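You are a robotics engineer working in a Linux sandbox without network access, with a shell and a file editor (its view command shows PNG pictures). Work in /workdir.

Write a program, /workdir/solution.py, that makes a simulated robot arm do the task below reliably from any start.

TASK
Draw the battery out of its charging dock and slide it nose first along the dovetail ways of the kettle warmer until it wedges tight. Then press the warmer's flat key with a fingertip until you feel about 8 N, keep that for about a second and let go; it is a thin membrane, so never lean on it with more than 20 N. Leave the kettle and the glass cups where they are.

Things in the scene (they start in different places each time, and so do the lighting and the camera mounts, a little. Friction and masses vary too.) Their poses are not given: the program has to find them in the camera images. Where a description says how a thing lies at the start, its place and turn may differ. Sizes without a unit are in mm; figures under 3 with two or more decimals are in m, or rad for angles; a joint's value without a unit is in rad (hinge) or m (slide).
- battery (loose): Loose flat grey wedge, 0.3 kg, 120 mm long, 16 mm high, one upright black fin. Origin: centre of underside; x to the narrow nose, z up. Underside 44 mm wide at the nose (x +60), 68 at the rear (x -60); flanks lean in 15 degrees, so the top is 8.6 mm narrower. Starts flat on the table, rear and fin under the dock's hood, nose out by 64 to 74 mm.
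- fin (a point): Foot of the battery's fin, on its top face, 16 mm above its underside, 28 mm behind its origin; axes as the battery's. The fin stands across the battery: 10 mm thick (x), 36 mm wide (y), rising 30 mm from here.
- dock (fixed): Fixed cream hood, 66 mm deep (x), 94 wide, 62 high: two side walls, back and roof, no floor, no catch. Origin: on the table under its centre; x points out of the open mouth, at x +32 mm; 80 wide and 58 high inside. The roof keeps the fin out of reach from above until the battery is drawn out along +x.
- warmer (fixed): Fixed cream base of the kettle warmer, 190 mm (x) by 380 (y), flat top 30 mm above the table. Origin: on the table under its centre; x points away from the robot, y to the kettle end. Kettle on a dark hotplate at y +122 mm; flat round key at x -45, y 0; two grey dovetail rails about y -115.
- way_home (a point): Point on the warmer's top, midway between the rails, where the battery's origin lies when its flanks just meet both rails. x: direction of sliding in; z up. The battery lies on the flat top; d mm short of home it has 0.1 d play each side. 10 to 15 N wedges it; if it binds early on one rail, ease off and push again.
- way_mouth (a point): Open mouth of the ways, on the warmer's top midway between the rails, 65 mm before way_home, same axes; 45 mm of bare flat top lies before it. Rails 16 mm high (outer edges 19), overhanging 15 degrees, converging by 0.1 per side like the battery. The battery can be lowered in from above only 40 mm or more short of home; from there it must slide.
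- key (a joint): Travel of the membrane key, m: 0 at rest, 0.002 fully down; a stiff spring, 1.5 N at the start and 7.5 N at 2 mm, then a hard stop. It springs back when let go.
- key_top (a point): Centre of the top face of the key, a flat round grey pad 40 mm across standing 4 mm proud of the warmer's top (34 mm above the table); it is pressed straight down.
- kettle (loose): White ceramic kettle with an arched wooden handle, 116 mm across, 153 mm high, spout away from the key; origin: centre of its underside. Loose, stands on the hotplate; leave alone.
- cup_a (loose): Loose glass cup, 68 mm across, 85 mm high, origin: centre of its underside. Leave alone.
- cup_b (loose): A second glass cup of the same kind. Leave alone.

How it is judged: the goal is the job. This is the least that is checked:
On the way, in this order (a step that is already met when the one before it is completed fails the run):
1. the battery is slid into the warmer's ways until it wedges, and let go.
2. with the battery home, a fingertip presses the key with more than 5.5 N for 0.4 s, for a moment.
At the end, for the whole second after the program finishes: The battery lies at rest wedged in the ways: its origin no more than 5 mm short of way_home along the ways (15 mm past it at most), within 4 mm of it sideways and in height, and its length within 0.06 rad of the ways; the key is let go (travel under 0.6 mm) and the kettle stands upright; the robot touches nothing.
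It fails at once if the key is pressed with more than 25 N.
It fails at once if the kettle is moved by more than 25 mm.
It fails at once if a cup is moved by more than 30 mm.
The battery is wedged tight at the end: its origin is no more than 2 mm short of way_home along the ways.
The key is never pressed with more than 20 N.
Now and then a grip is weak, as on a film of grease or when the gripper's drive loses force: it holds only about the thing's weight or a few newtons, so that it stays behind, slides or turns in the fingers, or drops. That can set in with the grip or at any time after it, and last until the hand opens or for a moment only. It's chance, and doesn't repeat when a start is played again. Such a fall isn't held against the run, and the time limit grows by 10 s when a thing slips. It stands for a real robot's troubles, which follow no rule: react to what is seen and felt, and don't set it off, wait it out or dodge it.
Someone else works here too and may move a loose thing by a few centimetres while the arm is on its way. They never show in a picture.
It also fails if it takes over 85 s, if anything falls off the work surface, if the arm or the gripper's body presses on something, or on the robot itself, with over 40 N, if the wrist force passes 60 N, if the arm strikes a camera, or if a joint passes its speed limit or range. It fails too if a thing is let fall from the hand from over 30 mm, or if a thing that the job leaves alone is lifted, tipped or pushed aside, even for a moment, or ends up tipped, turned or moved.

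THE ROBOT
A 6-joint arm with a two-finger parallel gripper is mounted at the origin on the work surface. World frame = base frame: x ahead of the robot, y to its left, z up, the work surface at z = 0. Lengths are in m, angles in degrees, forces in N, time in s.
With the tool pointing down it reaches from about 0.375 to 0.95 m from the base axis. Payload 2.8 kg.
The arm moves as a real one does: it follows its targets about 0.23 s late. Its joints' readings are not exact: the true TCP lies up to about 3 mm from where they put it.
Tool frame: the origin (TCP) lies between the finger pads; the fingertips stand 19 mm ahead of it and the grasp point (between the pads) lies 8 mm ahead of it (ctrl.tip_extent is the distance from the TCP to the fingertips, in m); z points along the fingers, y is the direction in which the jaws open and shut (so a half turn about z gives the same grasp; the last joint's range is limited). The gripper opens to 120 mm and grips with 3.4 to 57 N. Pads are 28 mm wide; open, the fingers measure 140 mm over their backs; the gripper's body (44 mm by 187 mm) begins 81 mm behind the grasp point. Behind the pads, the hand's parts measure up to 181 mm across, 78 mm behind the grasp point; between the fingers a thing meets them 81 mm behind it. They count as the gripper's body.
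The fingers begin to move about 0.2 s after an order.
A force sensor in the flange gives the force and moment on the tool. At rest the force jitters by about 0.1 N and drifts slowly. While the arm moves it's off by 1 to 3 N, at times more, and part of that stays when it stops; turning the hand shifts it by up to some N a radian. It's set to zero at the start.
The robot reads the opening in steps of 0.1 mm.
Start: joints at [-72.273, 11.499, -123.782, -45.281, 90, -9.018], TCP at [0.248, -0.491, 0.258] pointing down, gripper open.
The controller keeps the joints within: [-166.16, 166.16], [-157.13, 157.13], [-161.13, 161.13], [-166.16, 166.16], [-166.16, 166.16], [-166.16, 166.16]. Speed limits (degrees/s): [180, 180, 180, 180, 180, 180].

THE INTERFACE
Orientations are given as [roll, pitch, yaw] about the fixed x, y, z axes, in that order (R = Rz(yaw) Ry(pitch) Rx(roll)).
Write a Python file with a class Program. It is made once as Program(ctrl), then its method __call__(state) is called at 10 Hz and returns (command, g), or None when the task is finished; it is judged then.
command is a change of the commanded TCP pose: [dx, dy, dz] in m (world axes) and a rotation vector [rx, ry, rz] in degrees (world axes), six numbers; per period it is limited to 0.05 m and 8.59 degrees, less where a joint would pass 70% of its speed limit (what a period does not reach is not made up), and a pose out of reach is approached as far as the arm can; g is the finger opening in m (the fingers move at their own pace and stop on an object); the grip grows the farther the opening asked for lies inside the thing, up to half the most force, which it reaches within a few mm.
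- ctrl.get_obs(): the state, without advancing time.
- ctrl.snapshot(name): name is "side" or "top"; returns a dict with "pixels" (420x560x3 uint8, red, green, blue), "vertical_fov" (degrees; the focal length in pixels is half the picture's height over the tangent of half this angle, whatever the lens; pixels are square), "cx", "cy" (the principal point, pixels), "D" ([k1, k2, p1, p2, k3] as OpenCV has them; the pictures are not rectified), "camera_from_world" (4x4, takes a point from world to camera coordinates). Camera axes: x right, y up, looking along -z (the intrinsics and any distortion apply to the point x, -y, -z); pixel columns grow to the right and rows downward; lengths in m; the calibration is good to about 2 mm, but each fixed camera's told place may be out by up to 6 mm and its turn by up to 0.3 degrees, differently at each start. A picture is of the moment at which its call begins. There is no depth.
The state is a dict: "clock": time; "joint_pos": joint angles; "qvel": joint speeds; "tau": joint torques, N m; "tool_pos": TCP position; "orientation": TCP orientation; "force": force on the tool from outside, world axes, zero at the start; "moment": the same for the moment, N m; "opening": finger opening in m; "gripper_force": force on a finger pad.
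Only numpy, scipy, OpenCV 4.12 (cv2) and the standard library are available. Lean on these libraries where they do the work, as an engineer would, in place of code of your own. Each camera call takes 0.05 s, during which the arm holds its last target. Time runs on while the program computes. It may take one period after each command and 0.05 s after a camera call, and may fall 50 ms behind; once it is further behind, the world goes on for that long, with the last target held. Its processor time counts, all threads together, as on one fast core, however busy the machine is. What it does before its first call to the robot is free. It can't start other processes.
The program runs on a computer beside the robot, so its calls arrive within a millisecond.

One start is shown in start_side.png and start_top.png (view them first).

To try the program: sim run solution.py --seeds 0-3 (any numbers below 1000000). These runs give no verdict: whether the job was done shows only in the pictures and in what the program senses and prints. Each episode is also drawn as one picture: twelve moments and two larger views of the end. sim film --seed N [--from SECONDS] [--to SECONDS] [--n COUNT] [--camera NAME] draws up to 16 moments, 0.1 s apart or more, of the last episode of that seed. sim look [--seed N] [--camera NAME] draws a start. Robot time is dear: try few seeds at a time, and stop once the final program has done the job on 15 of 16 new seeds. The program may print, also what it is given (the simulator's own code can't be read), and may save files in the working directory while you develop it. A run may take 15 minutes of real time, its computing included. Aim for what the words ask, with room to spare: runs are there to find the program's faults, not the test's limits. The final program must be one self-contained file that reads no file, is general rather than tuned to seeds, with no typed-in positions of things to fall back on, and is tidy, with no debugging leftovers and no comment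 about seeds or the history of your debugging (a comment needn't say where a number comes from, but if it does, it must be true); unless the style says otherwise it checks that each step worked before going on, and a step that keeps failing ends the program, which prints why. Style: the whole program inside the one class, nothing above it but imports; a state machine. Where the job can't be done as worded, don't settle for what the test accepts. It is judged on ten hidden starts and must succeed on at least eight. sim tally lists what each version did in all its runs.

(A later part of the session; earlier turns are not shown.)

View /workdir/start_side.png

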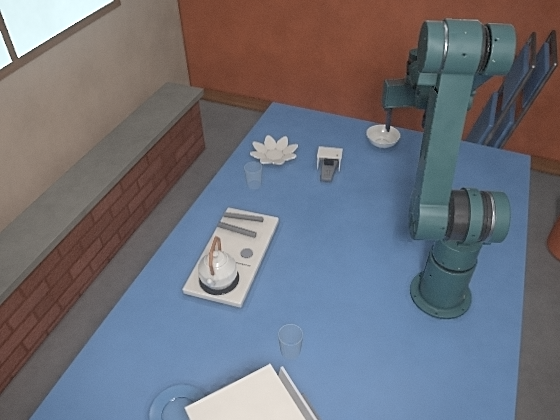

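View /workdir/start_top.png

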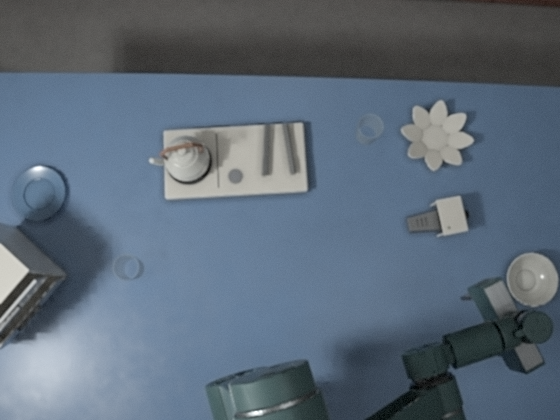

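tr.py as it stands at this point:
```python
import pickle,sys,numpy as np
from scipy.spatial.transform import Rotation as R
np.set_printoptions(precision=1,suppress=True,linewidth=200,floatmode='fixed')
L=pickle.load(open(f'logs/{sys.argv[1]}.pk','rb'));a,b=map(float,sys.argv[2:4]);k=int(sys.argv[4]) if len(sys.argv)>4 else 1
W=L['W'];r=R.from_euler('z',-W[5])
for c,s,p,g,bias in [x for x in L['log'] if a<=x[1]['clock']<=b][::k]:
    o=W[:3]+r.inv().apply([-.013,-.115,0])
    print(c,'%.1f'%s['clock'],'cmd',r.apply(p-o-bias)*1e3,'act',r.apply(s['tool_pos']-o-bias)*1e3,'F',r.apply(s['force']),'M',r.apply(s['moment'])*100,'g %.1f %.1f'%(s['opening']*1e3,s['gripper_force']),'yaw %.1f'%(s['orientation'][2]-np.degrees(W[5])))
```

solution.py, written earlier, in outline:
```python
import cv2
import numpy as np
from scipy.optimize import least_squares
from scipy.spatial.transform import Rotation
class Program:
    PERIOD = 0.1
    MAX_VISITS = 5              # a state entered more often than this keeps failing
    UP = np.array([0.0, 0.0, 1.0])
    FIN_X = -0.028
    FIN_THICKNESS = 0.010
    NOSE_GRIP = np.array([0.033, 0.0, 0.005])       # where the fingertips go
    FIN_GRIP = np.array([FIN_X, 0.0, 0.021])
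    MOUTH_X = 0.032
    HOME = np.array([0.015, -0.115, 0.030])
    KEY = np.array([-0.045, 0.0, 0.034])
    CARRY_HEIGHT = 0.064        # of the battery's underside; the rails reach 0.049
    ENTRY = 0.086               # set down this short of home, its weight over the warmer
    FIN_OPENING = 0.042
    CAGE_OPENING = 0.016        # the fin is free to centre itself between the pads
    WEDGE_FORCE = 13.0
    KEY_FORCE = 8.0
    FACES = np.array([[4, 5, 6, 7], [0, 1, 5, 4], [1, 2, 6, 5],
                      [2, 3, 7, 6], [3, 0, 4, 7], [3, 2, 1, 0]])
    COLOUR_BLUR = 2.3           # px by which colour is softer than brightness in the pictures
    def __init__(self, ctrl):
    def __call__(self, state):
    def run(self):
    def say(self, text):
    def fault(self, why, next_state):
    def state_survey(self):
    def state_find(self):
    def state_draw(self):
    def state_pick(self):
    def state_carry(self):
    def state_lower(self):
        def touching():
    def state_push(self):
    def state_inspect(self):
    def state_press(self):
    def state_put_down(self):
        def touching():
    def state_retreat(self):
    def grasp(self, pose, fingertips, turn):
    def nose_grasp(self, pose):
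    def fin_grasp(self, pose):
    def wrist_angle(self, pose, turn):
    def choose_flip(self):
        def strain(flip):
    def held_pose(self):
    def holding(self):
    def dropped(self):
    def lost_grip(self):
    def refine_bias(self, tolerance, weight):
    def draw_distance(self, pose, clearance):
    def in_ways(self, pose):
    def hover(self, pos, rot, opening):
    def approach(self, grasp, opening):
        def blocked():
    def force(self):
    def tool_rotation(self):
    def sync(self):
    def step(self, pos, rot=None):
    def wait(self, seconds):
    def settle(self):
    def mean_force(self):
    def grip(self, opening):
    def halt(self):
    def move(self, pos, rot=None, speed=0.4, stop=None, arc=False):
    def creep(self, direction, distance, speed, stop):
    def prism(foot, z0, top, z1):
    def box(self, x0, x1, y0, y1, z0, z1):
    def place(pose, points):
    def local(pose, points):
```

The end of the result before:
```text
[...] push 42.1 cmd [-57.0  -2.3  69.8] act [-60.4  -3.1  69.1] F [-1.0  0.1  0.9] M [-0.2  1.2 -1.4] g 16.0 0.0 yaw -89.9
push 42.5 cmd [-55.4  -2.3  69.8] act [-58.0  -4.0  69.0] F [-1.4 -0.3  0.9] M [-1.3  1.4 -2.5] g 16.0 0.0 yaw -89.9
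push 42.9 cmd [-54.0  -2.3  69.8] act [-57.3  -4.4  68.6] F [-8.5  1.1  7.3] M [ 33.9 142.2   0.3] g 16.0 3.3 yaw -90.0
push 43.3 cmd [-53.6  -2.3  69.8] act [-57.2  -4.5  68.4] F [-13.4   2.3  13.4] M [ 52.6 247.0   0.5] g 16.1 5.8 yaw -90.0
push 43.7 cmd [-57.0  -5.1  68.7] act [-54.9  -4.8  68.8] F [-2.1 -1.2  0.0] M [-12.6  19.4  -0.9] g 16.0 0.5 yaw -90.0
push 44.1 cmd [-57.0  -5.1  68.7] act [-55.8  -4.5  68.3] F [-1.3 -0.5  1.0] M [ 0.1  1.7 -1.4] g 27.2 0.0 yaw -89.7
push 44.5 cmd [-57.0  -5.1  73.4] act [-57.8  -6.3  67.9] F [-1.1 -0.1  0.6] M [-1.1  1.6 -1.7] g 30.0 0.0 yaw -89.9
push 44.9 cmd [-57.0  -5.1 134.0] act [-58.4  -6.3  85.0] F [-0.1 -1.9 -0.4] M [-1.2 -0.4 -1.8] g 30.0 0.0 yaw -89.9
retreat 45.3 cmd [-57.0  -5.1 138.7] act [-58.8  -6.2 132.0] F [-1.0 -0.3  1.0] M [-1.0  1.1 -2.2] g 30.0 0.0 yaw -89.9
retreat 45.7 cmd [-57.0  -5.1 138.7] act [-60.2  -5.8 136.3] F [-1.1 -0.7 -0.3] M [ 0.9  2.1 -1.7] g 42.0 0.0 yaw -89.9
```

```bash
cd /workdir; cat > tr2.py <<'E'
import pickle,sys,numpy as np
np.set_printoptions(precision=3,suppress=True,linewidth=200,floatmode='fixed')
L=pickle.load(open(f'logs/{sys.argv[1]}.pk','rb'));a,b=map(float,sys.argv[2:4])
for c,s,p,g,bias in [x for x in L['log'] if a<=x[1]['clock']<=b]:
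    print('%.2f'%s['clock'],p*1e3,s['joint_pos'][:4],np.round(s['tau'][:4],1),np.round(s['force'],1))
E
python3 tr2.py 1 39.2 42.3; python3 tr.py 1 46 58 2;  python3 tr.py 1 67 69 1
cat > sh.py <<'E'
import pickle,sys,numpy as np,cv2
from solution import Program
class C: tip_extent=.019
def load(k):
    L=pickle.load(open(f'logs/{k}.pk','rb'));c=C();P=Program(c);P.warmer=L['W'];P.dock=L['D'];P.mount=L['mount'];P.white=L['white'];return L,P,c
def view(P,c,sh):
    c.snapshot=lambda n:sh[1];P.obs=sh[2];P.bias=sh[4].copy();return P.look(sh[0])
if __name__=='__main__':
    out=[]
    for a in sys.argv[1:]:
        k,t=a.split(':');L,P,c=load(k)
        for sh in L['shots']:
            if abs(sh[2]['clock']-float(t))<.6:
                v=view(P,c,sh);x,y=P.project(v,sh[5][:3]).astype(int)
                out.append(cv2.resize(sh[1]['pixels'][y-45:y+35,x-40:x+40,::-1],None,fx=5,fy=5,interpolation=2))
    while len(out)%4:out.append(out[0]*0)
    cv2.imwrite('pics/m.png',np.vstack([np.hstack(out[i:i+4]) for i in range(0,len(out),4)]))
E
python3 sh.py 1:59.1 1:63.4 1:67.1 0:48.9 0:67.3 0:71.4 1:16.1 0:15.9 0:19.4
```

View /workdir/pics/m.png

```text
39.23 [553.579  79.110  70.717] [  -0.606   39.853 -127.379  -77.328] [-11.400 -13.900  17.500  -1.100] [-3.600 -0.600  8.100]
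39.33 [553.757  79.075  70.717] [  -0.609   39.861 -127.349  -77.305] [-11.300 -13.900  17.500  -1.100] [-3.400 -0.700  7.900]
39.42 [553.938  79.039  70.717] [  -0.613   39.867 -127.320  -77.284] [-11.400 -13.800  17.500  -1.100] [-3.300 -0.800  8.300]
39.52 [553.938  79.039  70.717] [  -0.616   39.874 -127.292  -77.262] [-11.400 -13.800  17.600  -1.100] [-3.400 -0.700  8.200]
39.62 [553.938  79.039  70.717] [  -0.620   39.881 -127.264  -77.240] [-11.400 -13.900  17.500  -1.100] [-3.000 -0.500  8.200]
39.73 [553.938  79.039  70.717] [  -0.622   39.885 -127.244  -77.226] [-11.400 -13.900  17.500  -1.000] [-3.100 -0.600  8.300]
39.83 [552.180  80.023  70.939] [  -0.623   39.887 -127.236  -77.219] [-11.400 -13.900  17.500  -1.100] [-3.200 -0.800  8.400]
39.92 [550.421  81.008  71.161] [  -0.624   39.888 -127.233  -77.218] [-10.600 -14.900  16.500  -1.200] [-3.100 -0.500  8.400]
40.02 [550.421  81.008  71.161] [  -0.623   39.888 -127.233  -77.217] [ -7.400 -19.100  11.800  -2.000] [-3.400 -0.600  8.200]
40.12 [550.421  81.008  71.161] [  -0.623   39.888 -127.233  -77.217] [ -4.100 -23.600   5.900  -3.200] [-3.400 -0.600  8.300]
40.23 [550.421  81.008  71.161] [  -0.623   39.888 -127.233  -77.218] [ -2.700 -25.700   2.700  -4.000] [-3.300 -0.500  8.200]
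40.33 [550.421  81.008  71.161] [  -0.624   39.888 -127.233  -77.217] [ -2.100 -26.600   1.200  -4.400] [-3.200 -0.700  8.300]
40.42 [552.796  80.542  71.163] [  -0.623   39.888 -127.233  -77.217] [ -2.000 -27.000   0.500  -4.500] [-3.200 -0.500  8.400]
40.52 [553.189  80.465  71.163] [  -0.624   39.888 -127.233  -77.217] [ -1.900 -27.000   0.400  -4.600] [-3.200 -0.500  8.200]
40.62 [553.581  80.388  71.163] [  -0.624   39.888 -127.233  -77.218] [ -2.200 -26.500   1.400  -4.400] [-3.200 -0.400  8.100]
40.73 [553.974  80.311  71.163] [  -0.623   39.888 -127.233  -77.217] [ -2.500 -25.600   3.000  -4.000] [-3.200 -0.500  8.300]
40.83 [554.366  80.234  71.163] [  -0.624   39.888 -127.233  -77.217] [ -2.800 -24.800   4.800  -3.600] [-3.200 -0.500  8.100]
40.92 [554.759  80.157  71.163] [  -0.624   39.888 -127.233  -77.217] [ -3.100 -23.800   6.700  -3.100] [-3.400 -0.500  8.200]
41.02 [555.151  80.080  71.163] [  -0.623   39.888 -127.233  -77.218] [ -3.500 -22.800   8.800  -2.600] [-3.300 -0.400  8.300]
41.12 [555.544  80.002  71.163] [  -0.623   39.888 -127.233  -77.217] [ -3.900 -21.800  10.900  -2.100] [-3.300 -0.500  8.300]
41.23 [555.936  79.925  71.163] [  -0.623   39.888 -127.233  -77.217] [ -4.200 -20.900  12.900  -1.600] [-3.200 -0.500  8.300]
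41.33 [556.329  79.848  71.163] [  -0.623   39.888 -127.233  -77.217] [ -4.600 -19.800  15.000  -1.000] [-3.200 -0.500  8.500]
41.42 [556.721  79.771  71.163] [  -0.624   39.888 -127.233  -77.217] [ -5.000 -18.800  17.000  -0.500] [-3.100 -0.500  8.400]
41.52 [557.114  79.694  71.163] [  -0.631   39.912 -127.190  -77.126] [ -5.300 -17.900  16.800  -1.100] [-1.200 -0.600  5.100]
41.62 [557.506  79.617  71.163] [  -0.627   39.903 -127.149  -77.045] [ -5.800 -16.500  17.900  -1.300] [-0.400 -0.800  2.600]
41.73 [557.899  79.540  71.163] [  -0.641   39.931 -127.025  -76.980] [ -6.400 -14.700  16.500  -1.500] [ 2.100 -1.900 -1.200]
41.83 [558.291  79.463  71.163] [  -0.642   39.940 -126.941  -76.955] [ -7.000 -16.500  16.500  -1.400] [ 1.600 -2.200  0.100]
41.92 [558.684  79.386  71.163] [  -0.636   39.947 -126.921  -76.934] [ -7.800 -14.600  17.900  -1.200] [-3.200 -2.400  7.200]
42.02 [559.076  79.308  71.163] [  -0.633   39.940 -126.901  -76.883] [ -8.200 -13.500  18.700  -1.200] [-6.100 -2.500 10.500]
42.12 [559.469  79.231  71.163] [  -0.641   39.983 -126.789  -76.838] [ -8.500 -15.500  17.000  -1.200] [-0.400 -2.300  4.000]
42.23 [559.861  79.154  71.163] [  -0.637   40.004 -126.717  -76.793] [ -8.900 -15.100  17.400  -1.200] [-1.400 -2.100  5.400]
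push 46.0 cmd [-20.0   2.3  71.2] act [-25.1   3.0  71.1] F [-4.0 -2.3  8.1] M [-28.7 158.5  -7.6] g 16.1 3.9 yaw -90.0
push 46.2 cmd [-19.2   2.3  71.2] act [-24.3   3.0  71.1] F [-4.0 -2.6  8.6] M [-31.2 158.9  -8.4] g 16.1 4.0 yaw -90.1
push 46.4 cmd [-18.4   2.3  71.2] act [-23.5   3.0  71.1] F [-4.2 -2.2  8.0] M [-32.2 162.2  -9.3] g 16.1 4.0 yaw -90.0
push 46.6 cmd [-17.6   2.3  71.2] act [-22.7   3.0  71.1] F [-3.8 -3.0  8.5] M [-33.8 162.5  -8.8] g 16.1 4.1 yaw -90.1
push 46.8 cmd [-16.8   2.3  71.2] act [-21.9   3.0  71.1] F [-4.0 -2.8  8.8] M [-34.9 166.1  -8.8] g 16.1 4.2 yaw -90.0
push 47.0 cmd [-16.0   2.3  71.2] act [-21.3   2.9  71.0] F [-5.6 -2.9 10.5] M [-41.9 199.3 -10.8] g 16.1 4.9 yaw -90.0
push 47.2 cmd [-15.2   2.3  71.2] act [-20.6   2.9  71.0] F [-6.6 -3.0 11.3] M [-49.6 218.6 -10.6] g 16.1 5.4 yaw -90.0
push 47.4 cmd [-14.6   2.3  71.2] act [-19.9   2.8  71.0] F [-7.4 -3.5 12.6] M [-55.3 234.8 -12.2] g 16.1 5.8 yaw -90.0
push 47.6 cmd [-14.1   2.3  71.2] act [-19.3   2.8  71.0] F [-8.1 -3.7 12.9] M [-61.3 248.9 -12.9] g 16.1 6.1 yaw -90.1
push 47.8 cmd [-13.6   2.3  71.2] act [-18.8   2.7  71.0] F [-8.4 -3.9 13.7] M [-65.7 258.4 -13.3] g 16.1 6.3 yaw -90.0
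push 48.0 cmd [-13.0   2.3  71.2] act [-18.3   2.7  71.0] F [-8.7 -3.9 14.4] M [-70.3 270.5 -13.5] g 16.1 6.6 yaw -90.1
push 48.2 cmd [-12.2   2.3  71.2] act [-17.5   2.7  70.8] F [-4.7 -3.4  8.0] M [-42.6 168.4  -8.8] g 16.1 4.2 yaw -90.1
push 48.4 cmd [-11.6   2.3  71.2] act [-17.4   2.7  70.7] F [-6.0 -3.4  8.9] M [-51.4 189.0  -9.6] g 16.1 4.6 yaw -90.0
push 48.6 cmd [-10.9   2.3  71.2] act [-16.6   2.7  70.7] F [-8.3 -4.7 12.8] M [-74.6 251.8 -12.3] g 16.1 6.2 yaw -90.0
push 48.8 cmd [-10.3   2.3  71.2] act [-15.9   2.7  70.6] F [-4.0 -3.6  6.7] M [-51.4 153.0  -7.8] g 16.1 3.8 yaw -90.0
push 49.0 cmd [-9.5  2.3 71.2] act [-14.9   2.6  70.6] F [-3.4 -2.9  7.3] M [-45.6 154.5  -8.5] g 16.1 3.9 yaw -90.0
push 49.2 cmd [-8.7  2.3 71.2] act [-14.2   2.5  70.6] F [-4.7 -3.0  8.0] M [-50.6 167.4  -8.7] g 16.1 4.2 yaw -90.1
push 49.4 cmd [-7.9  2.3 71.2] act [-13.5   2.5  70.5] F [-5.0 -3.8  8.8] M [-57.3 181.4  -9.5] g 16.1 4.6 yaw -90.1
push 49.6 cmd [-7.1  2.3 71.2] act [-12.8   2.4  70.5] F [-5.5 -3.9  9.0] M [-64.1 195.5 -10.1] g 16.1 4.9 yaw -90.1
push 49.8 cmd [-6.3  2.3 71.2] act [-12.1   2.3  70.5] F [-6.2 -4.3 10.3] M [-69.7 209.8 -10.5] g 16.1 5.2 yaw -90.1
push 50.0 cmd [-5.5  2.3 71.2] act [-11.3   2.3  70.5] F [-6.7 -4.2 11.0] M [-75.9 222.3 -10.6] g 16.1 5.5 yaw -90.1
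push 50.2 cmd [-4.8  2.3 71.2] act [-10.6   2.2  70.5] F [-7.6 -4.9 11.5] M [-81.7 237.6 -11.8] g 16.1 5.9 yaw -90.1
push 50.4 cmd [-4.3  2.3 71.2] act [-9.9  2.1 70.5] F [-8.2 -5.0 12.1] M [-87.0 250.8 -11.6] g 16.1 6.2 yaw -90.1
push 50.6 cmd [-3.8  2.3 71.2] act [-9.4  2.1 70.5] F [-8.8 -4.9 12.7] M [-90.7 260.0 -12.8] g 16.1 6.4 yaw -90.1
push 50.8 cmd [-3.3  2.3 71.2] act [-8.9  2.0 70.5] F [-9.0 -5.4 13.1] M [-95.4 269.7 -13.1] g 16.1 6.6 yaw -90.1
push 51.0 cmd [-2.8  2.3 71.2] act [-8.4  2.0 70.5] F [-9.5 -5.8 13.5] M [-99.6 279.6 -13.6] g 16.1 6.8 yaw -90.1
push 51.2 cmd [-2.4  2.3 71.2] act [-8.0  1.9 70.5] F [-9.8 -5.7 13.9] M [-102.4  285.9  -13.3] g 16.1 7.0 yaw -90.1
push 51.4 cmd [-1.7  2.3 71.2] act [-7.2  2.0 70.3] F [-6.3 -4.7  9.4] M [-81.6 207.9 -10.3] g 16.1 5.2 yaw -90.1
push 51.6 cmd [-0.9  2.3 71.2] act [-6.8  2.0 70.3] F [-6.8 -4.9 10.5] M [-85.0 223.1 -11.0] g 16.1 5.5 yaw -90.1
push 51.8 cmd [-0.3  2.3 71.2] act [-6.1  1.9 70.3] F [-7.1 -5.3 10.8] M [-91.8 233.4 -10.3] g 16.1 5.8 yaw -90.1
push 52.0 cmd [ 0.3  2.3 71.2] act [-5.5  1.9 70.3] F [-8.1 -5.8 11.2] M [-97.6 245.5 -12.3] g 16.1 6.1 yaw -90.1
push 52.2 cmd [ 0.8  2.3 71.2] act [-5.0  1.8 70.3] F [-8.6 -5.7 11.2] M [-100.7  255.5  -12.4] g 16.1 6.3 yaw -90.1
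push 52.4 cmd [ 1.3  2.3 71.2] act [-4.5  1.8 70.3] F [-9.1 -6.5 11.9] M [-105.7  265.2  -12.5] g 16.1 6.5 yaw -90.1
push 52.6 cmd [ 1.7  2.3 71.2] act [-4.0  1.7 70.3] F [-9.1 -6.4 12.3] M [-108.8  270.5  -12.9] g 16.1 6.7 yaw -90.1
push 52.8 cmd [ 2.2  2.3 71.2] act [-3.6  1.7 70.3] F [-9.2 -6.5 12.7] M [-111.9  277.7  -13.4] g 16.1 6.8 yaw -90.1
push 53.0 cmd [ 2.7  2.3 71.2] act [-3.1  1.6 70.3] F [-9.7 -6.6 13.3] M [-114.5  285.6  -13.4] g 16.1 7.0 yaw -90.1
push 53.2 cmd [ 3.1  2.3 71.2] act [-2.7  1.6 70.3] F [-9.9 -6.6 14.1] M [-117.8  292.6  -13.9] g 16.2 7.2 yaw -90.1
push 53.4 cmd [ 3.5  2.3 71.2] act [-2.4  1.6 70.2] F [-11.2  -6.2  14.8] M [-119.1  315.1  -15.1] g 16.2 7.7 yaw -90.1
push 53.6 cmd [ 3.8  2.3 71.2] act [-2.4  1.6 70.2] F [-14.1  -7.0  17.8] M [-133.1  374.3  -17.2] g 16.2 9.1 yaw -90.1
push 53.8 cmd [ 3.8  2.3 71.2] act [-2.1  1.7 70.1] F [-12.7  -6.9  15.5] M [-122.0  341.7  -15.6] g 16.2 8.3 yaw -90.1
push 54.0 cmd [-0.2  2.0 70.6] act [-2.1  1.7 70.0] F [-14.1  -7.1  17.0] M [-129.3  371.1  -17.1] g 16.2 9.1 yaw -90.1
push 54.2 cmd [-4.1  1.7 70.0] act [-2.1  1.7 70.1] F [-14.0  -7.1  17.3] M [-130.4  371.8  -16.9] g 16.2 9.1 yaw -90.1
push 54.4 cmd [-4.1  1.7 70.0] act [-2.6  2.3 70.2] F [ 4.8 -0.9  1.1] M [ -3.2 -16.0   0.8] g 16.0 0.0 yaw -90.0
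push 54.6 cmd [-4.1  1.7 70.0] act [-6.1  1.6 68.8] F [ 4.8 -2.1  0.6] M [ -7.1 -16.0  -0.3] g 16.0 0.0 yaw -90.0
push 54.8 cmd [-4.1  1.7 70.0] act [-7.2  1.5 68.4] F [ 4.8 -1.6  0.6] M [ -5.0 -15.2   0.4] g 16.0 0.0 yaw -90.0
push 55.0 cmd [-6.6  1.4 68.3] act [-7.5  1.4 68.3] F [ 4.3 -1.5  0.4] M [ -4.7 -14.3   0.1] g 16.0 0.0 yaw -90.0
push 55.2 cmd [-5.8  1.4 68.3] act [-7.5  1.4 68.3] F [ 4.5 -1.3  0.2] M [ -4.4 -14.6   0.7] g 16.0 0.0 yaw -90.0
push 55.4 cmd [-5.0  1.4 68.3] act [-7.2  1.4 69.1] F [ 4.5 -1.1  0.4] M [ -2.6 -14.1   0.3] g 16.0 0.0 yaw -90.0
push 55.6 cmd [-4.2  1.4 68.3] act [-6.9  0.9 69.1] F [ 4.3 -1.8  0.2] M [ -6.4 -12.2  -0.1] g 16.0 0.0 yaw -90.0
push 55.8 cmd [-3.4  1.4 68.3] act [-4.0  1.3 70.6] F [ 4.4 -1.7 -0.1] M [ -6.0 -12.7  -0.6] g 16.0 0.0 yaw -90.0
push 56.0 cmd [-2.6  1.4 68.3] act [-3.0  1.4 70.8] F [ 4.5 -1.9  0.2] M [ -6.4 -13.7  -0.4] g 16.0 0.0 yaw -90.0
push 56.2 cmd [-1.8  1.4 68.3] act [-2.4  1.4 70.9] F [ 2.4 -2.4  1.1] M [-12.9  24.9  -3.3] g 16.0 0.9 yaw -90.0
push 56.4 cmd [-1.3  1.4 68.3] act [-2.3  1.4 70.9] F [-3.0 -3.0  5.7] M [-35.7 143.6  -8.5] g 16.1 3.7 yaw -90.0
push 56.6 cmd [-1.1  1.4 68.3] act [-2.2  1.4 70.9] F [-6.7 -3.5  9.3] M [-50.4 219.6 -12.1] g 16.1 5.5 yaw -90.0
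push 56.8 cmd [-1.1  1.4 68.3] act [-2.2  1.4 70.8] F [-8.8 -4.1 11.6] M [-58.6 263.3 -13.8] g 16.1 6.5 yaw -90.0
push 57.0 cmd [-2.6  1.4 69.6] act [-2.2  1.4 70.8] F [-9.6 -3.9 12.1] M [-61.9 277.5 -14.3] g 16.1 6.8 yaw -90.0
push 57.2 cmd [-4.2  1.4 70.8] act [-2.2  1.4 70.8] F [-9.3 -4.0 12.1] M [-62.0 278.9 -14.8] g 16.1 6.8 yaw -90.0
push 57.4 cmd [-4.2  1.4 70.8] act [-2.2  1.4 70.8] F [-9.6 -4.1 12.0] M [-61.9 278.4 -14.7] g 16.1 6.8 yaw -90.0
push 57.6 cmd [-4.2  1.4 70.8] act [-0.8  1.3 72.1] F [ 4.4 -2.5  0.1] M [-10.6 -16.4  -0.6] g 29.7 0.0 yaw -90.0
push 57.8 cmd [-4.2  1.4 70.8] act [-2.9  1.3 72.1] F [ 4.6 -1.4  0.6] M [ -3.6 -14.3   0.5] g 30.0 0.0 yaw -90.0
```

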